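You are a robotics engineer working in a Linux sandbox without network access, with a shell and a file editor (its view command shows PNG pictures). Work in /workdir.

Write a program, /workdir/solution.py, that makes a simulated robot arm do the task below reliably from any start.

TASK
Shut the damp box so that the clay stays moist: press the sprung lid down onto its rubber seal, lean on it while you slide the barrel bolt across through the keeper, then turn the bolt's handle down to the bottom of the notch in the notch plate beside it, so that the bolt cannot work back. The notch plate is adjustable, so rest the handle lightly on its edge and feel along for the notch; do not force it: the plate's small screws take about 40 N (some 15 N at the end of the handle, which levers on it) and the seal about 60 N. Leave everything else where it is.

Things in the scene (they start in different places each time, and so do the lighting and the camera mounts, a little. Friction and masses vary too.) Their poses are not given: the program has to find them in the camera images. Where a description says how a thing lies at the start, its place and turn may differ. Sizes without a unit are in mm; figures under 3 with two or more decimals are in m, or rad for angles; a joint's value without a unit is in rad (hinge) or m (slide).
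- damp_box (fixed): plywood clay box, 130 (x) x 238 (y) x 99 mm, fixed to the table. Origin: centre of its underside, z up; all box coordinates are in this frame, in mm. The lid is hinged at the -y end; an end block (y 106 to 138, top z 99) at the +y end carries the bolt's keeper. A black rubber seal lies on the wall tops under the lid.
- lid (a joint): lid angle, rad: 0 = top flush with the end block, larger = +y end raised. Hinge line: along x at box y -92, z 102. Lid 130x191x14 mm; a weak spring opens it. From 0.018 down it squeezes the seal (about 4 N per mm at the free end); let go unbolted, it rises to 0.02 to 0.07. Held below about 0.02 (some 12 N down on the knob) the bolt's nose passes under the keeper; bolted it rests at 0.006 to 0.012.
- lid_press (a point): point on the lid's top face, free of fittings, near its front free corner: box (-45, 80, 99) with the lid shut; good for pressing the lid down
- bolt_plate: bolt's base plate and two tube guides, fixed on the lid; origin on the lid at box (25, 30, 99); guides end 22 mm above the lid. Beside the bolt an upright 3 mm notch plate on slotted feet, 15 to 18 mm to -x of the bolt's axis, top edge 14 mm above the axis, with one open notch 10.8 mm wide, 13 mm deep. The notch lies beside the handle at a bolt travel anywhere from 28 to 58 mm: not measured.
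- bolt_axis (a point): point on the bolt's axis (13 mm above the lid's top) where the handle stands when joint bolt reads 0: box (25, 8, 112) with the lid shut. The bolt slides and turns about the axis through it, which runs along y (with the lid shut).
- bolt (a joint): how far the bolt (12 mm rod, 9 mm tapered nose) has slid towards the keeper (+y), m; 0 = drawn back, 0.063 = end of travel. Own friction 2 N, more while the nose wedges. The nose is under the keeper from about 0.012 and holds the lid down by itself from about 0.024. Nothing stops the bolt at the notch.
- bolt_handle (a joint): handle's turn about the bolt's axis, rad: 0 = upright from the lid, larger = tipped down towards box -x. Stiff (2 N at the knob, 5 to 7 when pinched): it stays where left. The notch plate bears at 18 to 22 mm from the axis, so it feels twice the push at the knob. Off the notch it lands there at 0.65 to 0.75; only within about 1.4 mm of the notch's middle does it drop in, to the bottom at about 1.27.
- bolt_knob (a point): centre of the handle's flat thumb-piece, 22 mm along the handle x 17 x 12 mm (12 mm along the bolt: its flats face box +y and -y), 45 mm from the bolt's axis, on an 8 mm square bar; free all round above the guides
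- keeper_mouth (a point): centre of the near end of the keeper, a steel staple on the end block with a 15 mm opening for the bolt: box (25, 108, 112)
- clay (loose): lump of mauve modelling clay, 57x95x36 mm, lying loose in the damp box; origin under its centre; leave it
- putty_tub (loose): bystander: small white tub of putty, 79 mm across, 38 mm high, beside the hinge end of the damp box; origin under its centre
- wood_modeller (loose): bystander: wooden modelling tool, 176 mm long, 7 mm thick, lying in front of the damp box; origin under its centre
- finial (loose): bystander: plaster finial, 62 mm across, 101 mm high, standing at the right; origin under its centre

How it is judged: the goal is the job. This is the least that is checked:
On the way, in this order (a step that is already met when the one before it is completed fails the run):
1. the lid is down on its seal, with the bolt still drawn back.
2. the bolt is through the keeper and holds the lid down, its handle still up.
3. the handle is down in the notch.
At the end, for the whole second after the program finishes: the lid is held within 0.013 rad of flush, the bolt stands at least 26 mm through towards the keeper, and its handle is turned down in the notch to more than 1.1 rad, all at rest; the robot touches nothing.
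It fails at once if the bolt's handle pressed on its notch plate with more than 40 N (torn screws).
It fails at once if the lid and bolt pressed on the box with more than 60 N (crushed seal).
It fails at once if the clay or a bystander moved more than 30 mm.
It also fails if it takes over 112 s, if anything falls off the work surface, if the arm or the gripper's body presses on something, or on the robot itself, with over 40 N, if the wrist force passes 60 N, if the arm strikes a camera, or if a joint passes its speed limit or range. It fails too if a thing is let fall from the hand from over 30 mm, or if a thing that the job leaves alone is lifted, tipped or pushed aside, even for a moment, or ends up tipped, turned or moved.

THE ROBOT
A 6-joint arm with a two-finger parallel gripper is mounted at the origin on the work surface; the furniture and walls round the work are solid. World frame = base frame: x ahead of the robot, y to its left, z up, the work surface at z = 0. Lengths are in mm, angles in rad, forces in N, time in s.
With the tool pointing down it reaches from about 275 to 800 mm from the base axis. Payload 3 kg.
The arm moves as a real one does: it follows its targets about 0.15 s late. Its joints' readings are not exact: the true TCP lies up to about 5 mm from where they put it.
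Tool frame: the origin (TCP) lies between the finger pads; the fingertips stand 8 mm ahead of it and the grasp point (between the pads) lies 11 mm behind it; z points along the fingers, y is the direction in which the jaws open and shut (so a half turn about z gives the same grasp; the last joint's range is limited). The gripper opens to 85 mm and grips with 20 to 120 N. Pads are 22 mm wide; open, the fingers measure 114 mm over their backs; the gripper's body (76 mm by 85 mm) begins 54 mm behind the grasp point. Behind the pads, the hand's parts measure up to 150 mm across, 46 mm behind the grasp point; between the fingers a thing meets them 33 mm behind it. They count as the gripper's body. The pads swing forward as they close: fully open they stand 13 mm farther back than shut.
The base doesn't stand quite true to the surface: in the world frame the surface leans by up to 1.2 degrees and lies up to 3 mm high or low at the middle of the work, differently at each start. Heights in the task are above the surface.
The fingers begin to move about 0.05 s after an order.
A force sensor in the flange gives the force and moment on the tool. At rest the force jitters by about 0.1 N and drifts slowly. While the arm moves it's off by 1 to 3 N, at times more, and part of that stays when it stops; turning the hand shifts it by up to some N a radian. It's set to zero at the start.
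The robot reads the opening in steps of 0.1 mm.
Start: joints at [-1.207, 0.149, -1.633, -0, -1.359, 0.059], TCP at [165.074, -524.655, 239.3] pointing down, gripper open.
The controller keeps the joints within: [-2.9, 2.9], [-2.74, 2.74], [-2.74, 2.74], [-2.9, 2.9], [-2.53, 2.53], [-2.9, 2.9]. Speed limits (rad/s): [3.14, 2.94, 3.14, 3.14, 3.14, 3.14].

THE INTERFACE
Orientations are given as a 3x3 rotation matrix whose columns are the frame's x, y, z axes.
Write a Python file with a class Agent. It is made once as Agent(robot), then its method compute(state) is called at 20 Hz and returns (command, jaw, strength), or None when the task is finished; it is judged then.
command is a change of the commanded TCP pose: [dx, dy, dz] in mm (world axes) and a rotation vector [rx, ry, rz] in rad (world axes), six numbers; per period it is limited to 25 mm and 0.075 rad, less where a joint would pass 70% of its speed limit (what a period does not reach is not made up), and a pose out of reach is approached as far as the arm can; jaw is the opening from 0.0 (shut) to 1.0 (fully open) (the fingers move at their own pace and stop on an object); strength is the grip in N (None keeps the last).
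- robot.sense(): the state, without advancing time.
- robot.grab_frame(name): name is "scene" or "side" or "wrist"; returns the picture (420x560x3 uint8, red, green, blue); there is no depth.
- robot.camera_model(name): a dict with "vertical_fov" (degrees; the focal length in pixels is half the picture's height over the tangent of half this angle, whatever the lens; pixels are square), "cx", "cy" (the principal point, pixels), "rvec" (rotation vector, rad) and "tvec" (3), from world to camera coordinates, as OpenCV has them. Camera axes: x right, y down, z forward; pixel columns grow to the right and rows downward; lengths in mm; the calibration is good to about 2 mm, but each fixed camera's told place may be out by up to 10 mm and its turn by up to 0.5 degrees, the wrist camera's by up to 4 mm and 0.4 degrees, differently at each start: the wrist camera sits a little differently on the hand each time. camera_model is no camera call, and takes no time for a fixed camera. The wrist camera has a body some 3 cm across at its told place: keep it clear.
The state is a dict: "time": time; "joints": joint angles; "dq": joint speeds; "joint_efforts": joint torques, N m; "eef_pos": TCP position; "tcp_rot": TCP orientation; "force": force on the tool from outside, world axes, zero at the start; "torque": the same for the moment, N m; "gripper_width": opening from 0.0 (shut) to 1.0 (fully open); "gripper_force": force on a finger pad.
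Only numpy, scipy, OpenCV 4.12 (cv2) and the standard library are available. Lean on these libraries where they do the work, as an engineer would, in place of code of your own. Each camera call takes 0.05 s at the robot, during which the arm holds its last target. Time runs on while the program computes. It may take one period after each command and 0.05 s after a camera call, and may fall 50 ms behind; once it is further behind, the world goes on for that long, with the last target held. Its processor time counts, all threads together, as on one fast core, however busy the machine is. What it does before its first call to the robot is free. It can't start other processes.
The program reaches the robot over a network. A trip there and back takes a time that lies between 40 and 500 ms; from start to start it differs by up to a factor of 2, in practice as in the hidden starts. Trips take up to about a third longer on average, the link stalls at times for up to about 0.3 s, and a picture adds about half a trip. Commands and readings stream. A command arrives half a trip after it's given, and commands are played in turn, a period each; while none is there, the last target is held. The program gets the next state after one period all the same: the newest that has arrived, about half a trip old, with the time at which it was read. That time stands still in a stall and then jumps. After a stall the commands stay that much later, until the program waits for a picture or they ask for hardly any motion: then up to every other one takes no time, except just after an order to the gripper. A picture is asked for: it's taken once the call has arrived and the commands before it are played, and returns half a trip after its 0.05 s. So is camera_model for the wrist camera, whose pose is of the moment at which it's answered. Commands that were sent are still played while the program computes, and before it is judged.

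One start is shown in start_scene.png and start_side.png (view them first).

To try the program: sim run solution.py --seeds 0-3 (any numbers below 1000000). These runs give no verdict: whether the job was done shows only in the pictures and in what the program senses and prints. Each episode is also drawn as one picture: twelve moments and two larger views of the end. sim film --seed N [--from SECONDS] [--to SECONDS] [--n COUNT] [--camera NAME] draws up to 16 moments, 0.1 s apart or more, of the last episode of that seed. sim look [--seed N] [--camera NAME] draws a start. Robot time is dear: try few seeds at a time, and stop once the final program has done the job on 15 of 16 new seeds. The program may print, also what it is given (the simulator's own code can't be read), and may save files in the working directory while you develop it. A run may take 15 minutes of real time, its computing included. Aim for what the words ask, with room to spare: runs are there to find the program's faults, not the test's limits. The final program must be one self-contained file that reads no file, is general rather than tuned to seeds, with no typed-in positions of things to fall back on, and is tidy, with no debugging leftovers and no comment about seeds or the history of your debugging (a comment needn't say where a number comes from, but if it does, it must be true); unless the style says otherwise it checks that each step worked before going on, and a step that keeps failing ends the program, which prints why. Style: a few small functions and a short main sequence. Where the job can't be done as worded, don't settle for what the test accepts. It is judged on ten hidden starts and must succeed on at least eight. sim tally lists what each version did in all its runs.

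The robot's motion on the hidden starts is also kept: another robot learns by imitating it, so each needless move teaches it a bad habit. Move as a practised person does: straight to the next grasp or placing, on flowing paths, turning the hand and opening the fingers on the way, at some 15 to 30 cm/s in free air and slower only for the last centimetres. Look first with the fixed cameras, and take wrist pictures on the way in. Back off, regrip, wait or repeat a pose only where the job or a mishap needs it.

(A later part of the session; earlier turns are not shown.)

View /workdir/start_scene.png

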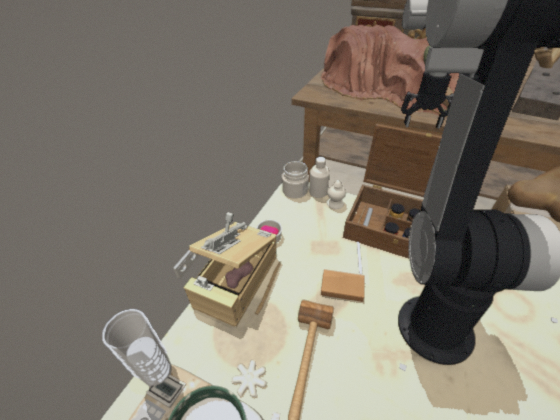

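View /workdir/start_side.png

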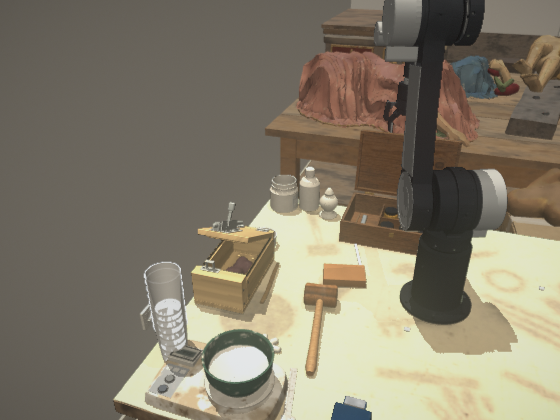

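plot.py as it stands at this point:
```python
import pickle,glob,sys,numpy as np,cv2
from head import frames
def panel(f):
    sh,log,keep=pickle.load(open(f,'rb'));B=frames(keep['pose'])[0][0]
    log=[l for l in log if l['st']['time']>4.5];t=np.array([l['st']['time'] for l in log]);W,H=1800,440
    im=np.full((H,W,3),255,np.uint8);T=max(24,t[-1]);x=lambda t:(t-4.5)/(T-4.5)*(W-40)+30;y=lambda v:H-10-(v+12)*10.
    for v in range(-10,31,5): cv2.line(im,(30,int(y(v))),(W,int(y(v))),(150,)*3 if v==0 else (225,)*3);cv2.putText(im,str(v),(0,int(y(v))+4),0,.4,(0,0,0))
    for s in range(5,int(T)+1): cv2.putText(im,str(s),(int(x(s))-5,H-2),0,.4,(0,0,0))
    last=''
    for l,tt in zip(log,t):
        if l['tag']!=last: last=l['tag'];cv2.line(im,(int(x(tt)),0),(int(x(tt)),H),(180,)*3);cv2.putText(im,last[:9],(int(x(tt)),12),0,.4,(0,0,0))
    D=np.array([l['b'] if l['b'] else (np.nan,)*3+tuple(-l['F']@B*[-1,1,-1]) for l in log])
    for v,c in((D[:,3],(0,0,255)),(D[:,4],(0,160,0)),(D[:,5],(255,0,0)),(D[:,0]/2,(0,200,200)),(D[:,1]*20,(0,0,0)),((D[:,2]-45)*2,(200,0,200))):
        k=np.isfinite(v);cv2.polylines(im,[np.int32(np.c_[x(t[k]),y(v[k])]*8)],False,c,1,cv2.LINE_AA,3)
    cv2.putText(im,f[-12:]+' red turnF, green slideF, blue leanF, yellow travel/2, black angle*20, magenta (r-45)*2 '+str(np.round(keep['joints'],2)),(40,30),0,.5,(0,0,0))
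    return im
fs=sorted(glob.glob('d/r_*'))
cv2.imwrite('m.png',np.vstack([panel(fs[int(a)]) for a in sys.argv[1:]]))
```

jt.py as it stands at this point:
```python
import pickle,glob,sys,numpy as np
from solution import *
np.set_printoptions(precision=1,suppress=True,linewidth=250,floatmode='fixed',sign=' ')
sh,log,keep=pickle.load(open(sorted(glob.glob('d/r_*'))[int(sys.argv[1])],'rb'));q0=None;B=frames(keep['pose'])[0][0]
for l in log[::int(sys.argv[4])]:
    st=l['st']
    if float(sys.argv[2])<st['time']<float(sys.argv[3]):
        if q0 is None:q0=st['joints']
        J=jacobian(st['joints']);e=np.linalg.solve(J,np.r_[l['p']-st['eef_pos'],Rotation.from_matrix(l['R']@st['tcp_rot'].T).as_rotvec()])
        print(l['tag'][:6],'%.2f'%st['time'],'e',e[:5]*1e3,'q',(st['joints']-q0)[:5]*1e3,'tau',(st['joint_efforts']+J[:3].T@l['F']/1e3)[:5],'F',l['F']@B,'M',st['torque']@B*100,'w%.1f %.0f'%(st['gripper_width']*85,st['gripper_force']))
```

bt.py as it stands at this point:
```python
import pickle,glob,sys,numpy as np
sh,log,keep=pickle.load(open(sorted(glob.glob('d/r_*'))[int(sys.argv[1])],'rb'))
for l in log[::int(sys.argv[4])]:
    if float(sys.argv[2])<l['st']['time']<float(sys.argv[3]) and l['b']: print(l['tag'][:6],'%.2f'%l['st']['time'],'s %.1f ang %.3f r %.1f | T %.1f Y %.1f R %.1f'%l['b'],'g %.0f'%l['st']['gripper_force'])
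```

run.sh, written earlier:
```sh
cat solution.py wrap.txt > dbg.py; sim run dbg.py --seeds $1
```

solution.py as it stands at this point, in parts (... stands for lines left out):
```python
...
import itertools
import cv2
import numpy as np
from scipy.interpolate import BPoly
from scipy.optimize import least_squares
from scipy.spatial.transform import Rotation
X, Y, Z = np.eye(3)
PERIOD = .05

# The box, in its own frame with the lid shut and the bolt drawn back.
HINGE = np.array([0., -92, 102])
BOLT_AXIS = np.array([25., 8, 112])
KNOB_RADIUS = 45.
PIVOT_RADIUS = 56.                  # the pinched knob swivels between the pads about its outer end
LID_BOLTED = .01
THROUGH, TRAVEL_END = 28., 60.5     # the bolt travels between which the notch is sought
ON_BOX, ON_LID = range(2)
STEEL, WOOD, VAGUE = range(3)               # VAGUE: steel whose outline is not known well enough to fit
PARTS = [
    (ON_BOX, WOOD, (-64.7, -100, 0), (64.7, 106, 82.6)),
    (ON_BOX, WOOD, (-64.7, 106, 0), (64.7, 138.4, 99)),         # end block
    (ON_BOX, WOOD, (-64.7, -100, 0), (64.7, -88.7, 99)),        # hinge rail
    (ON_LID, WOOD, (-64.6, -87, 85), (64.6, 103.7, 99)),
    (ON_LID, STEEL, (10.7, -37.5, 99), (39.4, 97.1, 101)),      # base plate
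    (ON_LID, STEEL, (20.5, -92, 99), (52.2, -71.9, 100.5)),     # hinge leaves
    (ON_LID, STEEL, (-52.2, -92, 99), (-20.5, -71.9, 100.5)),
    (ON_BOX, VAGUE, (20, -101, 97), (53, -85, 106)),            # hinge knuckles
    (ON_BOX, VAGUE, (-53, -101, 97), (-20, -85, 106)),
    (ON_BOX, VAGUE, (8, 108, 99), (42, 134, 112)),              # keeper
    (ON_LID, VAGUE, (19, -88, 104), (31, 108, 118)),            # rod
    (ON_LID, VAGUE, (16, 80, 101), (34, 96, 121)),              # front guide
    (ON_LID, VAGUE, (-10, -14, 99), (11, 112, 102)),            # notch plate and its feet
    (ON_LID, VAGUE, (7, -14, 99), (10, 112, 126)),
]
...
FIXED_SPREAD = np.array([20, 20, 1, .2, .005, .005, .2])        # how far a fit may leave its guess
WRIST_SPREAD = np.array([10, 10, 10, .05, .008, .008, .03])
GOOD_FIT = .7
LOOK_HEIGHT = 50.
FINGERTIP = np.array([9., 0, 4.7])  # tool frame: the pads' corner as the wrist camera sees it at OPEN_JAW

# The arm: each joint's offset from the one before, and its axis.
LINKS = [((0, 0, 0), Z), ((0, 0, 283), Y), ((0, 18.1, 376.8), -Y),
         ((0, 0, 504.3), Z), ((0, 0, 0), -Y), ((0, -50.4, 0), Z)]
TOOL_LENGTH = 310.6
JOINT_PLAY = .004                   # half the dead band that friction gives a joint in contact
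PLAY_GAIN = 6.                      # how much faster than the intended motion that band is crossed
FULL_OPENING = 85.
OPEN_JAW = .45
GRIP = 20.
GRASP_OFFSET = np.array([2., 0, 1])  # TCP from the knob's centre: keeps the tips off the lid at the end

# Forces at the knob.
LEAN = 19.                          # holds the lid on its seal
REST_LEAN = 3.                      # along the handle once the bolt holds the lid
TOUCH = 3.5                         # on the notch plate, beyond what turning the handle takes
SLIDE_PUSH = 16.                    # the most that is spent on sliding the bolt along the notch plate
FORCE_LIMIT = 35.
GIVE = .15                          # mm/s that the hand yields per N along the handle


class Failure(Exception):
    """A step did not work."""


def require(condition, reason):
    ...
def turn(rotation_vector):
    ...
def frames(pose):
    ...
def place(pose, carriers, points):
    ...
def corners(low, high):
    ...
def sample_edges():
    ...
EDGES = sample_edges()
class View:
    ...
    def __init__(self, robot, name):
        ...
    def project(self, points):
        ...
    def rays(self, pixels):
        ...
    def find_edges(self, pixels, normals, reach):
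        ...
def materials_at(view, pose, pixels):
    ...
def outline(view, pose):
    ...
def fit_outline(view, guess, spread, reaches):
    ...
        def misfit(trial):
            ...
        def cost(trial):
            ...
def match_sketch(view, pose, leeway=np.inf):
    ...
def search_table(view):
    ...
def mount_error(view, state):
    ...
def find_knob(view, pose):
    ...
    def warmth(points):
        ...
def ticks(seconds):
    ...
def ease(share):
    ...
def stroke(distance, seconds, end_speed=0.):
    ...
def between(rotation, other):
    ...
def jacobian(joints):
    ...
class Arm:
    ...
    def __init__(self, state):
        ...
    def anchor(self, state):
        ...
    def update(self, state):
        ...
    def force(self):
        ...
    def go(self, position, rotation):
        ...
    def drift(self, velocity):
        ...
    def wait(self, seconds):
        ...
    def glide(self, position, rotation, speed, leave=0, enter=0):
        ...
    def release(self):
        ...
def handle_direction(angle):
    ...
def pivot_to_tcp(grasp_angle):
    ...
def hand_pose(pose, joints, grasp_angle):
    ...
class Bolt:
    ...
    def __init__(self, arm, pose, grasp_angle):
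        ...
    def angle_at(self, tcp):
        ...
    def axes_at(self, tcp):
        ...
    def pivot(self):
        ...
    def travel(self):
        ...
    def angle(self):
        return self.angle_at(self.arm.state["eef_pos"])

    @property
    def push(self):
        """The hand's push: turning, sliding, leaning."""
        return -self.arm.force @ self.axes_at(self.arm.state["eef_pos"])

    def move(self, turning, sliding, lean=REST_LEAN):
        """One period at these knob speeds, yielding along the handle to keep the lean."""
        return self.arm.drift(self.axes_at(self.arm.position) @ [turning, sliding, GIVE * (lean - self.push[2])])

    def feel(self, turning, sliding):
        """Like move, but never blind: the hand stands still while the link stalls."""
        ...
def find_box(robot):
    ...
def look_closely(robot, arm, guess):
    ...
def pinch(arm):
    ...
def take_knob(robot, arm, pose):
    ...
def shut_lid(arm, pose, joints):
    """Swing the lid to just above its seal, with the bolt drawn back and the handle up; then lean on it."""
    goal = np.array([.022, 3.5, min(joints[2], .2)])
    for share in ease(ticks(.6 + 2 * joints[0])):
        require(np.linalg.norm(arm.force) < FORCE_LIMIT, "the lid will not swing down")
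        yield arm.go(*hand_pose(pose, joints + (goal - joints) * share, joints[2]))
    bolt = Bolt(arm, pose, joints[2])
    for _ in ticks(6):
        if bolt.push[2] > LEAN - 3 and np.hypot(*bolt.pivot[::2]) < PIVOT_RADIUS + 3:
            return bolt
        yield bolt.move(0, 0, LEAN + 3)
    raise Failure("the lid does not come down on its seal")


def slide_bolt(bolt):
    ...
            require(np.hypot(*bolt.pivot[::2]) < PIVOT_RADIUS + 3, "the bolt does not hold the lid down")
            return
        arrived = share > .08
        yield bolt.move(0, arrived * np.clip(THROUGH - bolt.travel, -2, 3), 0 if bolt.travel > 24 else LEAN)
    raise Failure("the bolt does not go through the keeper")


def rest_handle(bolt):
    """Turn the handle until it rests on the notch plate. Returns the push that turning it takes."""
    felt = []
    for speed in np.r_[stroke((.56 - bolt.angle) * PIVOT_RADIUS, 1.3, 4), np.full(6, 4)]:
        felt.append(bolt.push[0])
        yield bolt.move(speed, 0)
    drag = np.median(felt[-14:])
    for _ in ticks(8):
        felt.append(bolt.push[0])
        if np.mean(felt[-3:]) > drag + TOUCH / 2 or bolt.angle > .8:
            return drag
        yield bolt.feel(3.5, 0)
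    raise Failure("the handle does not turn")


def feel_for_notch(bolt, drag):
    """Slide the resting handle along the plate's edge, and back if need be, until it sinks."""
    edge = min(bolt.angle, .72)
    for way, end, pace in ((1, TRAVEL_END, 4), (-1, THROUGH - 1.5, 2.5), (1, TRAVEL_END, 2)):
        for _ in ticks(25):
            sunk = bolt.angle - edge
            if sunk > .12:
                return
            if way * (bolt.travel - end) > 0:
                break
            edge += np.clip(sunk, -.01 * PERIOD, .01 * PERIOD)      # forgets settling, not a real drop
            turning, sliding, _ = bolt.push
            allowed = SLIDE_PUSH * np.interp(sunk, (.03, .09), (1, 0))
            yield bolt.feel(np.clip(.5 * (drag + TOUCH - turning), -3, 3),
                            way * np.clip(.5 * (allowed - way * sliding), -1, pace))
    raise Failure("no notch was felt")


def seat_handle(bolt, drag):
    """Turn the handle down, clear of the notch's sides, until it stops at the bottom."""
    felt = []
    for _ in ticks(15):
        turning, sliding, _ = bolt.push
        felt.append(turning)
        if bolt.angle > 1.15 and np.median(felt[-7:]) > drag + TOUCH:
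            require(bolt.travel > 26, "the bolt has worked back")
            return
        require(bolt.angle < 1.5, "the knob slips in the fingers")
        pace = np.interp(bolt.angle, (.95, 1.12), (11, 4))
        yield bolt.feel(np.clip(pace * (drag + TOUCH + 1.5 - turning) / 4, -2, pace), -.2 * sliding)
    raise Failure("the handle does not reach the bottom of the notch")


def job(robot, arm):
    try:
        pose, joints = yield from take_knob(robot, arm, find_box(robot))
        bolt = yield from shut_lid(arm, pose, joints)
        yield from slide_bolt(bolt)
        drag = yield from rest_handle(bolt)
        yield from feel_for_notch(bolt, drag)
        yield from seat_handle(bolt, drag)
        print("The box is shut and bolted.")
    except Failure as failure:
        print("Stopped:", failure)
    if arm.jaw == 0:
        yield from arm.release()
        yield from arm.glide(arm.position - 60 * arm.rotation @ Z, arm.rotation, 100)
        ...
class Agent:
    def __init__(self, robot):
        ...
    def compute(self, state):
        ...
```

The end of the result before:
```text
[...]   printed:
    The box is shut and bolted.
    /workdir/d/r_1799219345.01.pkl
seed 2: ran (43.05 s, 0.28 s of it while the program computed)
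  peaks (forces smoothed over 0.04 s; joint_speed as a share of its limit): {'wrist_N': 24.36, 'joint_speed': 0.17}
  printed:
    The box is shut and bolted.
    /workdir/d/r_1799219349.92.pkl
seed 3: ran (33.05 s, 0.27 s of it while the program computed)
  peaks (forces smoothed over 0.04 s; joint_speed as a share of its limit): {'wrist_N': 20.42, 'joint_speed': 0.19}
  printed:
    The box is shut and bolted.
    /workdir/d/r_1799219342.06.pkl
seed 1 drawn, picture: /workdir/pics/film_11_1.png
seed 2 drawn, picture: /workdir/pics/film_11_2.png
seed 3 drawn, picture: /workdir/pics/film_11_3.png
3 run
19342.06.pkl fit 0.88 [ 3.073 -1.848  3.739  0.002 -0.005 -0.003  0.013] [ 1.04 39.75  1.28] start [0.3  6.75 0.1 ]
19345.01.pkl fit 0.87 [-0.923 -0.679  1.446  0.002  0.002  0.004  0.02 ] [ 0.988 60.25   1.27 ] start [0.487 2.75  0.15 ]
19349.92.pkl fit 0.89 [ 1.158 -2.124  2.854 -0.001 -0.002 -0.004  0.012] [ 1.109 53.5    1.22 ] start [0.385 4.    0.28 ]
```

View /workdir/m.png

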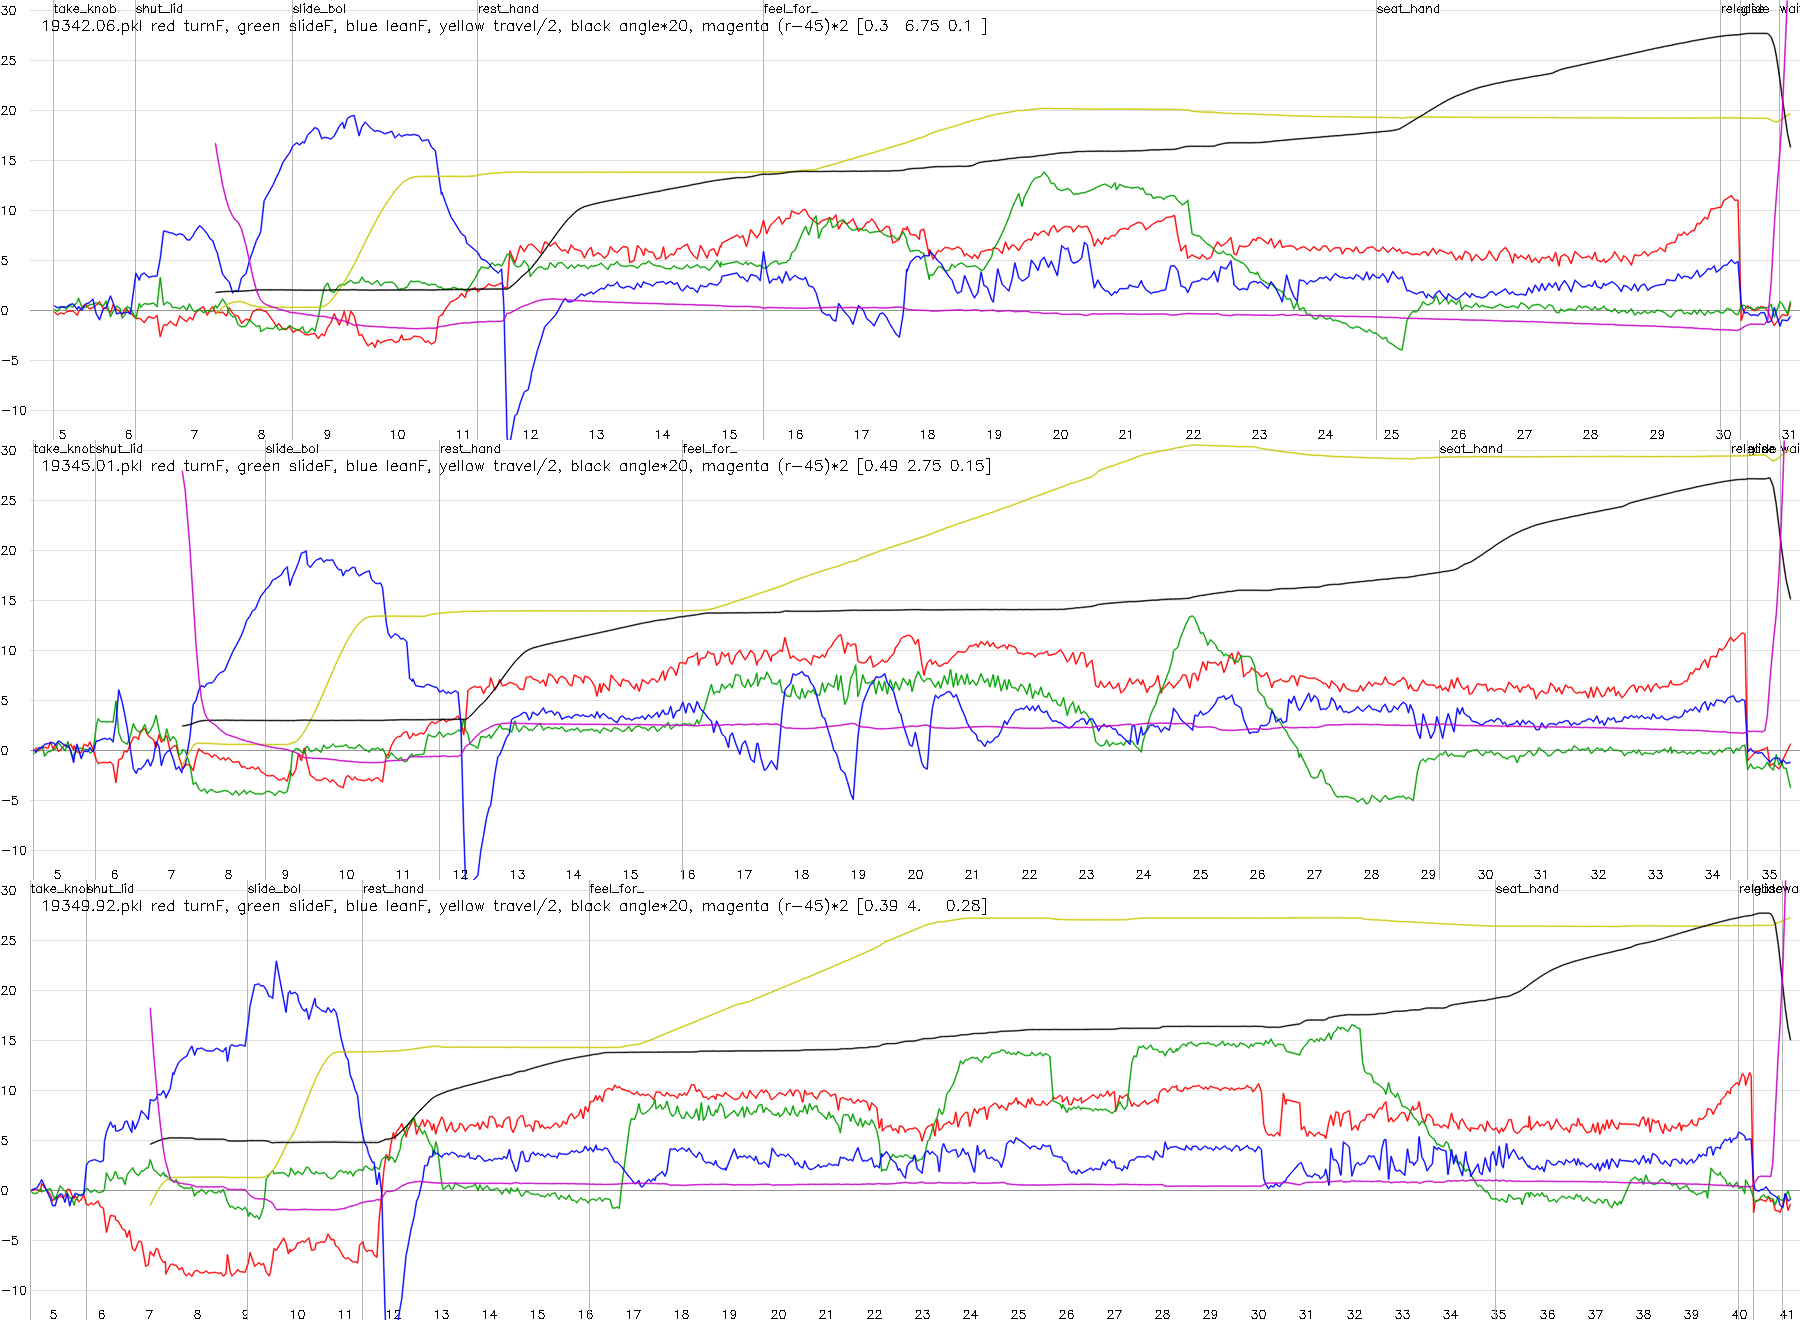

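```bash
cd /workdir; python3 - <<'E'
s=open('solution.py').read()
a=s.index("def rest_handle");b=s.index("def job(")
s=s[:a]+'''def rest_handle(bolt):
    """Turn the handle until it rests on the notch plate. Returns the push that turning it takes."""
    felt = []
    for speed in np.r_[stroke((.6 - bolt.angle) * PIVOT_RADIUS, 1.3, 4), np.full(4, 4)]:
        felt.append(bolt.push[0])
        yield bolt.move(speed, 0)
    drag = np.median(felt[-12:])
    for _ in ticks(8):
        felt.append(bolt.push[0])
        if np.mean(felt[-3:]) > drag + TOUCH - 1 or bolt.angle > .8:
            return drag
        yield bolt.feel(bolt.turning_speed(drag, 4), 0)
    raise Failure("the handle does not turn")


def enter_notch(bolt, drag):
    """Let the sinking handle find its own way in. Returns whether it does."""
    start = bolt.angle
    for _ in ticks(3.5):
        if bolt.angle > start + .1:
            return True
        yield bolt.feel(bolt.turning_speed(drag, 6), -SIDE_GIVE * bolt.push[1])
    return False


def feel_for_notch(bolt, drag):
    """Slide the resting handle along the plate's edge, and back if need be, until it sinks."""
    angles = [min(bolt.angle, .73)]
    for way, end, pace in ((1, TRAVEL_END, 4), (-1, THROUGH - 1.5, 3)):
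        for _ in ticks(20):
            if bolt.angle > min(angles[-50:]) + SINKING:
                if (yield from enter_notch(bolt, drag)):
                    return
                angles = []
            angles.append(bolt.angle)
            if way * (bolt.travel - end) > 0:
                break
            turning, sliding, _ = bolt.push
            yield bolt.feel(np.clip(.5 * (drag + TOUCH - turning), -3, 3),
                            way * np.clip(.5 * (SLIDE_PUSH - way * sliding), -1, pace))
    raise Failure("no notch was felt")


def seat_handle(bolt, drag):
    """Turn the handle down, clear of the notch's sides, until it stops at the bottom."""
    felt = []
    for _ in ticks(12):
        felt.append(bolt.push[0])
        if bolt.angle > 1.2 and np.median(felt[-5:]) > drag + TOUCH - .5:
            return
        require(bolt.angle < 1.55, "the knob slips in the fingers")
        pace = np.interp(bolt.angle, (1.02, 1.2), (14, 4.5))
        yield bolt.feel(bolt.turning_speed(drag, pace), -SIDE_GIVE * bolt.push[1])
    raise Failure("the handle does not reach the bottom of the notch")


'''+s[b:]
s=s.replace('''    def move(self, turning''','''    def turning_speed(self, drag, pace):
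        """Full pace while the handle turns freely, fading to none as it comes to bear on something."""
        return np.clip(pace * (drag + TOUCH + 1 - self.push[0]) / 4, -2, pace)

    def move(self, turning''')
s=s.replace("GIVE = .15                          # mm/s that the hand yields per N along the handle","GIVE, SIDE_GIVE = .13, .3           # mm/s that the hand yields per N, along the handle and along the bolt")
s=s.replace("THROUGH, TRAVEL_END","SINKING = .035                      # the fall of the resting handle that betrays the notch\nTHROUGH, TRAVEL_END",1)
s=s.replace("PLAY_GAIN = 6. ","PLAY_GAIN = 9. ")
s=s.replace("np.array([.022, 3.5, min(joints[2], .2)])","np.array([.014, np.clip(joints[1], 4, 5.5), min(joints[2], .2)])").replace("Swing the lid to just above its seal","Swing the lid down to its seal")
open('solution.py','w').write(s)
E
sh run.sh 4-7; python3 plot.py -4 -3 -2 -1; python3 endstate.py -4 -3 -2 -1
```

View /workdir/m.png

```text
seed 4: ran (24.34 s, 0.19 s of it while the program computed)
  peaks (forces smoothed over 0.04 s; joint_speed as a share of its limit): {'wrist_N': 19.63, 'joint_speed': 0.17}
  printed:
    The box is shut and bolted.
    /workdir/d/r_1799219468.83.pkl
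seed 5: ran (24.49 s, 0.31 s of it while the program computed)
  peaks (forces smoothed over 0.04 s; joint_speed as a share of its limit): {'wrist_N': 28.57, 'joint_speed': 0.17}
  printed:
    The box is shut and bolted.
    /workdir/d/r_1799219468.29.pkl
seed 6: ran (26.6 s, 0.28 s of it while the program computed)
  peaks (forces smoothed over 0.04 s; joint_speed as a share of its limit): {'wrist_N': 22.21, 'joint_speed': 0.16}
  printed:
    The box is shut and bolted.
    /workdir/d/r_1799219470.71.pkl
seed 7: ran (25.42 s, 0.34 s of it while the program computed)
  peaks (forces smoothed over 0.04 s; joint_speed as a share of its limit): {'wrist_N': 21.25, 'joint_speed': 0.19}
  printed:
    The box is shut and bolted.
    /workdir/d/r_1799219471.48.pkl
seed 4 drawn, picture: /workdir/pics/film_15_4.png
seed 5 drawn, picture: /workdir/pics/film_15_5.png
seed 6 drawn, picture: /workdir/pics/film_15_6.png
seed 7 drawn, picture: /workdir/pics/film_15_7.png
4 run
19468.29.pkl fit 0.83 [ 2.596 -3.796  3.933 -0.003 -0.004 -0.007  0.011] [ 1.06 29.5   1.09] start [0.439 2.75  0.27 ]
19468.83.pkl fit 0.89 [ 1.855 -0.999  2.567  0.002 -0.005 -0.004  0.009] [ 1.072 33.75   1.29 ] start [0.473 6.75  0.21 ]
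19470.71.pkl fit 0.67 [ 4.332  0.897  5.519 -0.002 -0.006 -0.012  0.009] [ 1.164 38.75   1.16 ] start [0.457 1.75  0.07 ]
19471.48.pkl fit 0.88 [ 3.063 -3.017  4.04  -0.001 -0.008 -0.001  0.014] [ 1.093 28.75   1.27 ] start [0.352 2.    0.19 ]
```

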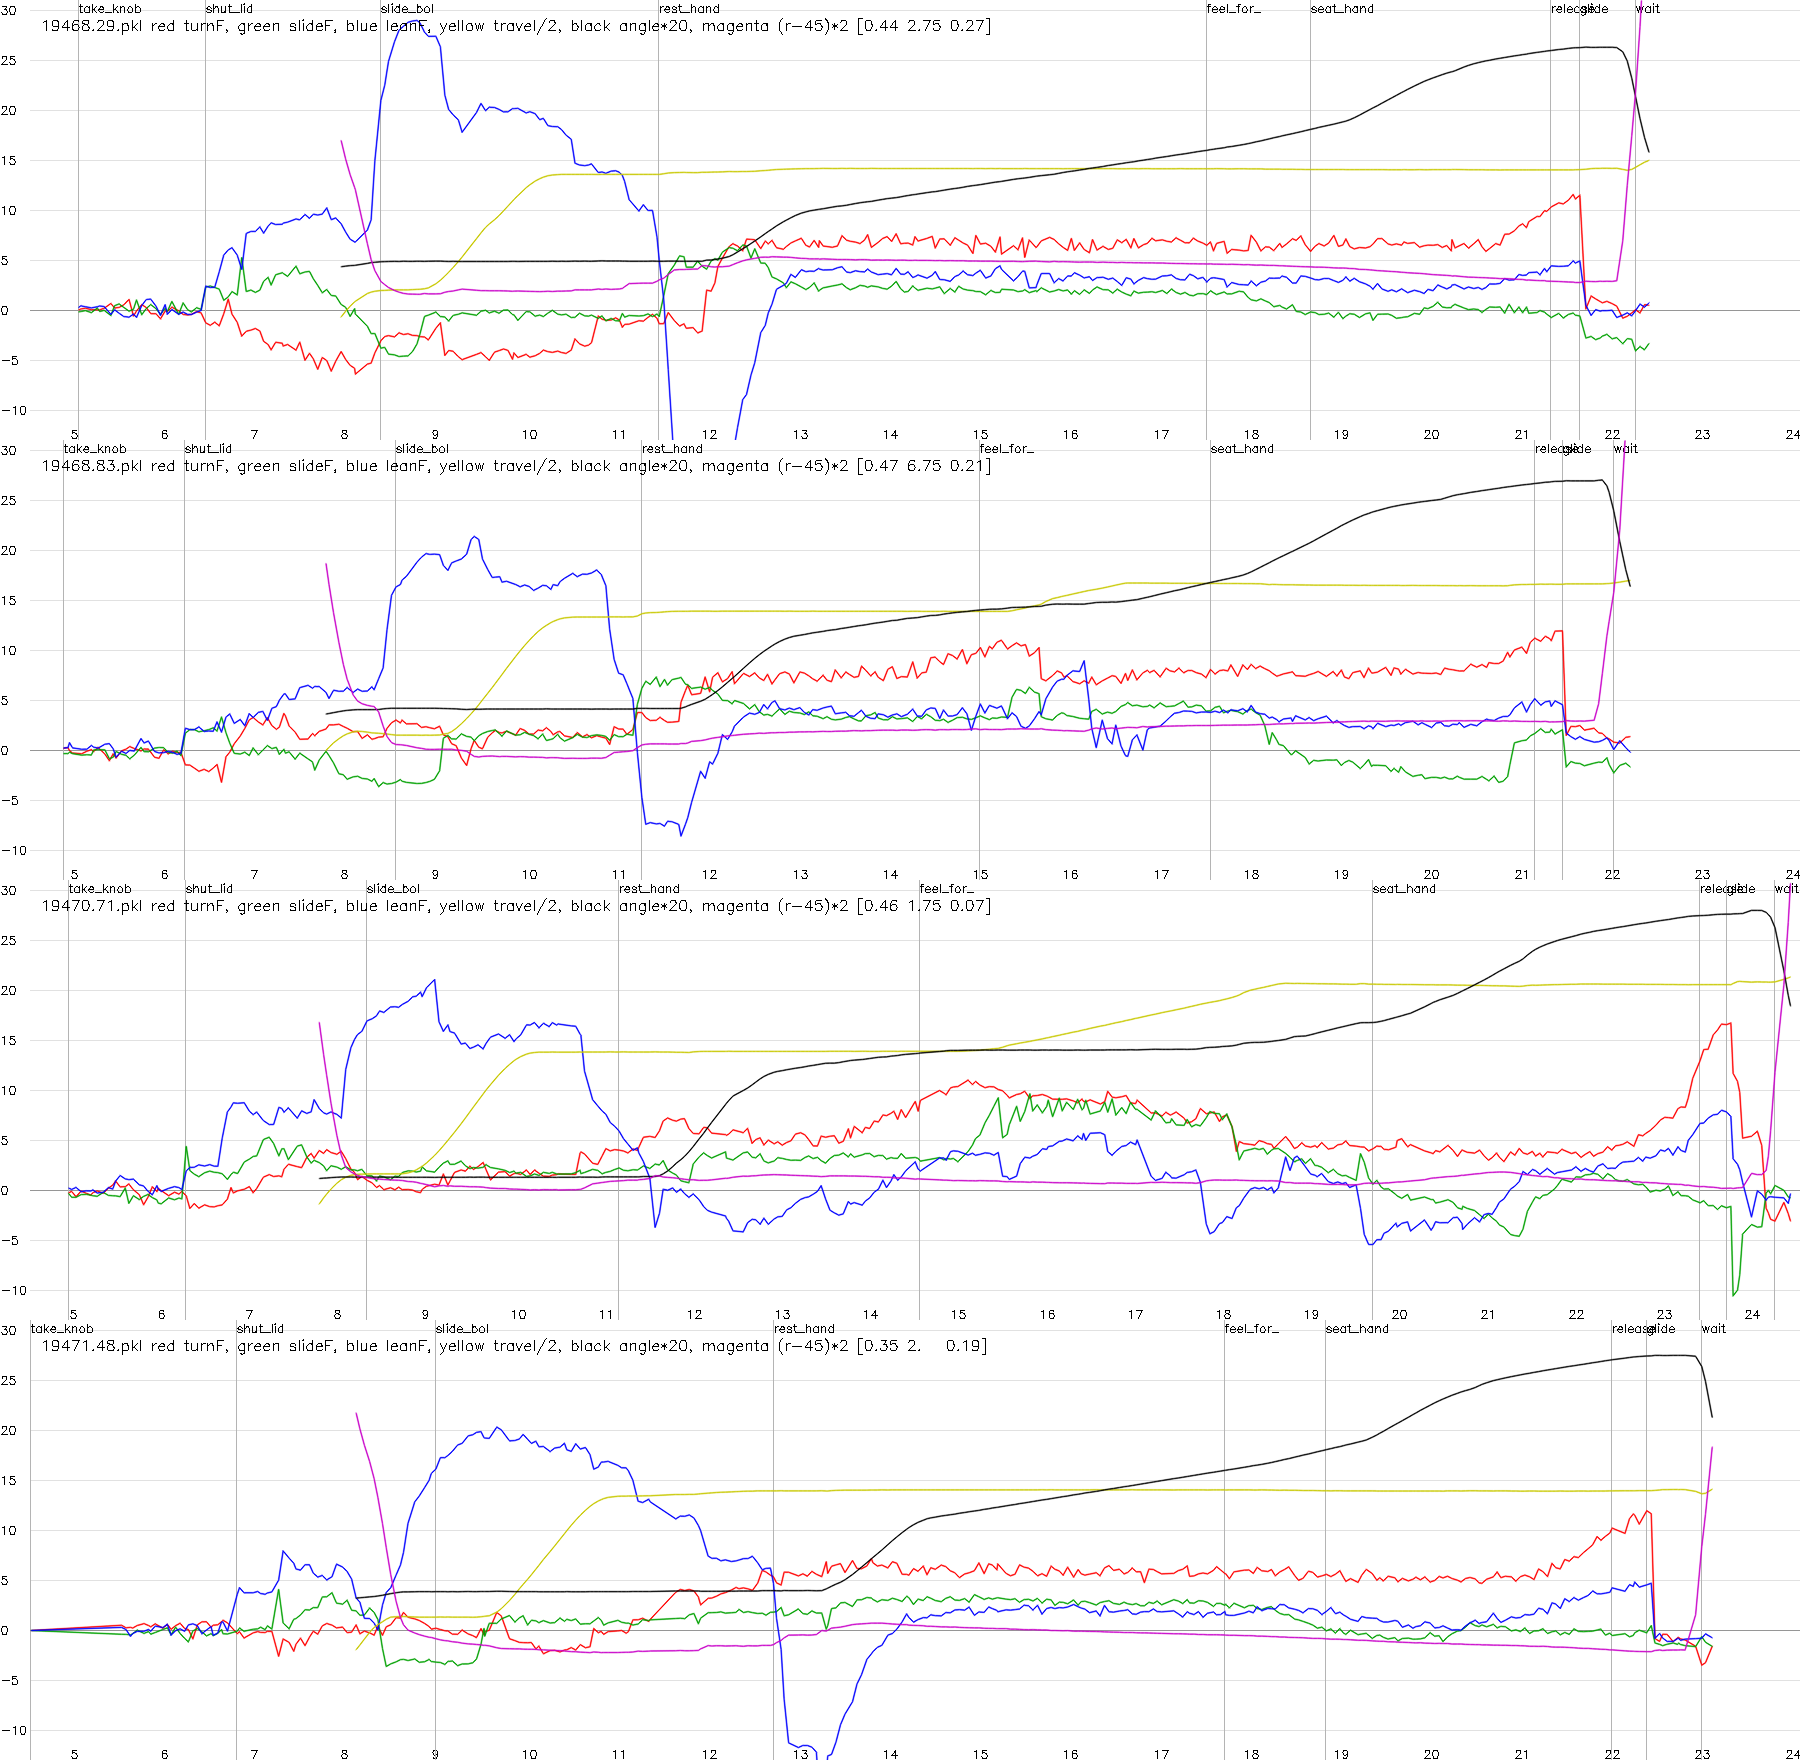

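```bash
cd /workdir; python3 endstate.py -4; cp e.png e1.png; python3 endstate.py -2; python3 -c "
import cv2,numpy as np
cv2.imwrite('e.png',np.hstack([cv2.imread(f)[:,200:1150] for f in('e1.png','e.png')]))"; python3 jt.py -2 21.8 25 2; python3 bt.py -2 21.8 25 2; sim film --seed 6 --from 22.5 --to 25 --n 8 --camera wrist
```

View /workdir/e.png

```text
19468.29.pkl fit 0.83 [ 2.596 -3.796  3.933 -0.003 -0.004 -0.007  0.011] [ 1.06 29.5   1.09] start [0.439 2.75  0.27 ]
19470.71.pkl fit 0.67 [ 4.332  0.897  5.519 -0.002 -0.006 -0.012  0.009] [ 1.164 38.75   1.16 ] start [0.457 1.75  0.07 ]
seat_h 21.82 e [ 1.5  6.9 -2.1  2.0 10.4] q [ 0.0  0.0  0.0  0.0  0.0] tau [ 11.9   2.8   6.9   2.0   2.1] F [-0.5 -0.5  4.1] M [-31.2   9.4 -13.9] w11.4 23
seat_h 21.98 e [ 1.2  6.7 -1.1  2.1  9.1] q [ 0.2  0.6 -1.7 -0.0  2.3] tau [ 12.1   3.2   6.9   2.0   2.0] F [-0.8 -0.9  4.1] M [-40.3  10.9 -14.1] w11.4 23
seat_h 22.08 e [ 1.0  6.3 -0.9  2.1  8.9] q [ 0.4  1.3 -2.5 -0.0  3.4] tau [ 12.1   2.8   6.5   1.9   2.1] F [-0.9 -1.4  3.7] M [-47.4  13.3 -16.2] w11.4 23
seat_h 22.18 e [ 0.8  6.1 -0.8  2.1  8.9] q [ 0.5  1.8 -3.2 -0.1  4.4] tau [ 12.0   2.6   6.9   1.8   2.1] F [-0.8 -1.6  4.3] M [-49.0  13.6 -14.4] w11.4 23
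seat_h 22.27 e [ 0.7  6.2 -0.8  2.1  9.0] q [ 0.5  2.1 -3.8 -0.0  5.3] tau [ 12.1   3.0   6.5   1.9   1.8] F [-1.4 -1.6  4.2] M [-51.2  13.6 -16.5] w11.4 23
seat_h 22.38 e [ 0.6  6.2 -0.8  2.2  8.9] q [ 0.5  2.4 -4.4 -0.1  6.3] tau [ 11.3   2.8   6.8   1.8   2.1] F [-1.0 -1.7  4.8] M [-45.9  16.0 -15.1] w11.4 23
seat_h 22.48 e [ 0.6  6.3 -0.8  2.1  9.1] q [ 0.6  2.7 -5.0 -0.0  7.1] tau [ 10.5   3.0   6.8   1.9   2.1] F [-1.0 -1.1  4.9] M [-40.0  15.2 -14.1] w11.4 24
seat_h 22.56 e [ 0.6  6.5 -1.0  2.1  9.3] q [ 0.5  2.9 -5.5 -0.0  7.9] tau [ 9.3  3.0  6.4  2.0  2.0] F [-1.6 -1.0  5.2] M [-38.4  19.1 -15.1] w11.4 24
seat_h 22.68 e [ 0.5  6.5 -0.9  2.1  9.2] q [ 0.6  3.3 -6.2  0.0  9.0] tau [ 7.2  3.2  6.1  2.1  2.0] F [-1.8 -0.7  5.0] M [-34.8  22.1 -13.2] w11.4 24
seat_h 22.78 e [ 0.5  6.5 -0.9  2.2  9.2] q [ 0.6  3.6 -6.7 -0.0  9.9] tau [ 5.7  3.0  6.5  2.1  2.0] F [-1.6 -0.7  6.0] M [-32.3  26.8 -12.6] w11.4 24
seat_h 22.87 e [ 0.5  6.6 -1.1  2.2  9.5] q [ 0.6  3.9 -7.2 -0.0 10.6] tau [ 4.9  3.0  6.5  2.3  1.9] F [-1.8  0.1  6.6] M [-26.3  28.2 -15.0] w11.4 24
seat_h 22.98 e [ 0.6  6.6 -1.0  2.2  9.3] q [ 0.6  4.3 -7.8  0.0 11.6] tau [ 3.9  2.8  6.6  2.2  1.9] F [-2.4 -0.0  7.8] M [-25.4  32.3 -14.3] w11.4 24
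seat_h 23.07 e [ 0.6  6.6 -0.9  2.2  9.2] q [ 0.6  4.5 -8.2 -0.0 12.4] tau [ 3.2  2.9  6.4  2.1  1.9] F [-2.6 -0.5  8.0] M [-22.8  34.9 -14.7] w11.4 24
seat_h 23.18 e [ 0.6  6.5 -0.7  2.2  8.8] q [ 0.6  4.9 -8.8  0.0 13.4] tau [ 3.1  2.8  6.6  2.2  1.9] F [-2.6  0.0  8.9] M [-18.5  36.3 -14.4] w11.4 24
seat_h 23.27 e [ 0.6  6.4 -0.6  2.2  8.6] q [ 0.6  5.2 -9.2  0.0 14.2] tau [ 3.6  2.9  6.6  2.3  2.1] F [-2.1  0.4  8.9] M [-13.7  34.2 -14.5] w11.4 25
seat_h 23.35 e [ 0.7  6.1 -0.4  2.2  7.9] q [ 0.6  5.4 -9.6  0.0 14.8] tau [ 4.3  2.3  6.8  2.4  1.8] F [-3.3  0.8 12.1] M [ -1.8  45.7 -12.8] w11.4 26
releas 23.48 e [-0.0 -0.0  0.1 -0.0 -0.2] q [ 0.6  5.5 -9.8  0.0 15.2] tau [ 4.8  2.4  6.9  2.3  2.0] F [-3.9  0.9 15.1] M [  1.8  60.0 -11.7] w11.4 28
releas 23.58 e [-0.0 -0.1  0.4  0.0 -0.8] q [  0.6   5.6 -10.1  -0.0  15.9] tau [ 6.6  2.4  6.8  2.4  1.9] F [-4.4  1.4 16.7] M [  1.8  66.6 -12.3] w11.4 28
releas 23.68 e [-0.0 -0.3  0.7 -0.0 -1.3] q [  0.6   5.7 -10.3   0.0  16.4] tau [ 7.8  1.1  7.0  2.4  1.9] F [-4.7  1.4 17.9] M [  4.3  68.8 -10.4] w11.4 29
glide 23.78 e [ -0.2  -6.2   4.5  -0.2 -11.0] q [  0.6   5.7 -10.3   0.0  16.4] tau [  8.3 -26.1   7.1   2.5   1.3] F [-4.1  1.4 17.9] M [  3.8  64.9 -10.5] w11.4 29
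glide 23.86 e [ -1.0 -21.1  13.9  -2.5 -35.5] q [  0.8   5.8 -10.4   1.9  16.6] tau [ 12.2 -29.2   6.3   3.2   2.1] F [-0.5  9.9 11.3] M [152.3  16.6 -15.1] w20.9 6
glide 23.92 e [ -1.7 -40.4  26.2  -3.2 -67.0] q [  0.6   5.8 -10.4   2.2  16.6] tau [  9.7 -27.8   3.9   2.0   2.2] F [ 0.2  4.3  5.3] M [ 62.5  11.3 -14.1] w29.6 3
glide 24.08 e [ -2.5 -59.9  40.0  -3.7 -99.0] q [  0.7   5.8 -12.1   2.1  17.0] tau [  9.5 -37.9  10.9   1.5   1.2] F [ 1.1  3.6  5.9] M [ 43.3  -1.7 -10.9] w38.3 4
glide 24.18 e [  -3.0  -73.2   49.7   -4.0 -122.5] q [  0.6   4.4 -12.2   2.1  16.1] tau [  7.1 -55.2  20.7   0.6  -3.9] F [ 0.6  0.3 -1.9] M [ -4.8  12.8 -14.6] w38.3 0
glide 24.23 e [  -3.3  -74.8   54.1   -4.2 -124.8] q [  0.6   0.6 -12.2   2.1   8.7] tau [  6.4 -57.0  33.0   0.3  -4.0] F [ 0.0  0.4 -3.0] M [ -4.3  14.4 -13.5] w38.3 0
wait 24.38 e [ -3.3 -45.5  42.9  -3.9 -80.7] q [  0.6 -22.9   3.9   2.1 -34.5] tau [  2.8 -47.4  32.6  -1.5  -2.8] F [ 0.1 -0.0 -1.4] M [ -4.3  17.2 -15.7] w38.3 0
wait 24.46 e [ -3.3 -28.8  31.1  -3.8 -57.5] q [  0.6 -36.9  18.0   2.1 -57.3] tau [  1.0 -40.1  27.7  -1.9  -3.2] F [-1.6  0.8 -2.6] M [ -3.2  15.4 -17.3] w38.3 0
seat_h 21.82 s 41.2 ang 1.250 r 45.6 | T 3.7 Y 0.5 R 1.8 g 23
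seat_h 21.98 s 41.2 ang 1.268 r 45.6 | T 3.7 Y 0.8 R 2.0 g 23
seat_h 22.08 s 41.3 ang 1.281 r 45.6 | T 3.3 Y 1.3 R 1.9 g 23
seat_h 22.18 s 41.3 ang 1.291 r 45.5 | T 3.9 Y 1.6 R 2.0 g 23
seat_h 22.27 s 41.3 ang 1.299 r 45.5 | T 3.7 Y 1.6 R 2.4 g 23
seat_h 22.38 s 41.3 ang 1.307 r 45.5 | T 4.4 Y 1.7 R 2.2 g 23
seat_h 22.48 s 41.3 ang 1.313 r 45.5 | T 4.5 Y 1.1 R 2.2 g 24
seat_h 22.56 s 41.3 ang 1.319 r 45.5 | T 4.6 Y 0.9 R 2.8 g 24
seat_h 22.68 s 41.2 ang 1.328 r 45.4 | T 4.4 Y 0.7 R 2.9 g 24
seat_h 22.78 s 41.2 ang 1.335 r 45.4 | T 5.5 Y 0.6 R 2.9 g 24
seat_h 22.87 s 41.2 ang 1.341 r 45.4 | T 6.0 Y -0.2 R 3.2 g 24
seat_h 22.98 s 41.2 ang 1.349 r 45.4 | T 7.0 Y -0.1 R 4.0 g 24
seat_h 23.07 s 41.2 ang 1.355 r 45.3 | T 7.3 Y 0.4 R 4.2 g 24
seat_h 23.18 s 41.2 ang 1.363 r 45.3 | T 8.2 Y -0.1 R 4.4 g 24
seat_h 23.27 s 41.2 ang 1.368 r 45.3 | T 8.3 Y -0.5 R 3.8 g 25
seat_h 23.35 s 41.2 ang 1.372 r 45.2 | T 11.2 Y -0.9 R 5.6 g 26
releas 23.48 s 41.2 ang 1.375 r 45.2 | T 14.1 Y -1.0 R 6.7 g 28
releas 23.58 s 41.2 ang 1.378 r 45.2 | T 15.6 Y -1.5 R 7.6 g 28
releas 23.68 s 41.2 ang 1.381 r 45.1 | T 16.6 Y -1.5 R 8.0 g 29
glide 23.78 s 41.2 ang 1.381 r 45.1 | T 16.7 Y -1.6 R 7.4 g 29
glide 23.86 s 41.8 ang 1.384 r 45.1 | T 10.9 Y -10.0 R 2.6 g 6
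glide 23.92 s 41.8 ang 1.385 r 45.1 | T 5.2 Y -4.4 R 0.8 g 3
glide 24.08 s 41.7 ang 1.400 r 45.8 | T 5.9 Y -3.7 R -0.0 g 4
glide 24.18 s 41.7 ang 1.390 r 46.0 | T -1.8 Y -0.3 R -1.0 g 0
glide 24.23 s 41.7 ang 1.366 r 48.0 | T -2.9 Y -0.3 R -0.6 g 0
wait 24.38 s 42.2 ang 1.098 r 55.3 | T -1.2 Y 0.0 R -0.7 g 0
wait 24.46 s 42.7 ang 0.922 r 60.4 | T -3.1 Y -0.7 R -0.3 g 0
picture: /workdir/pics/part_1_6.png
```

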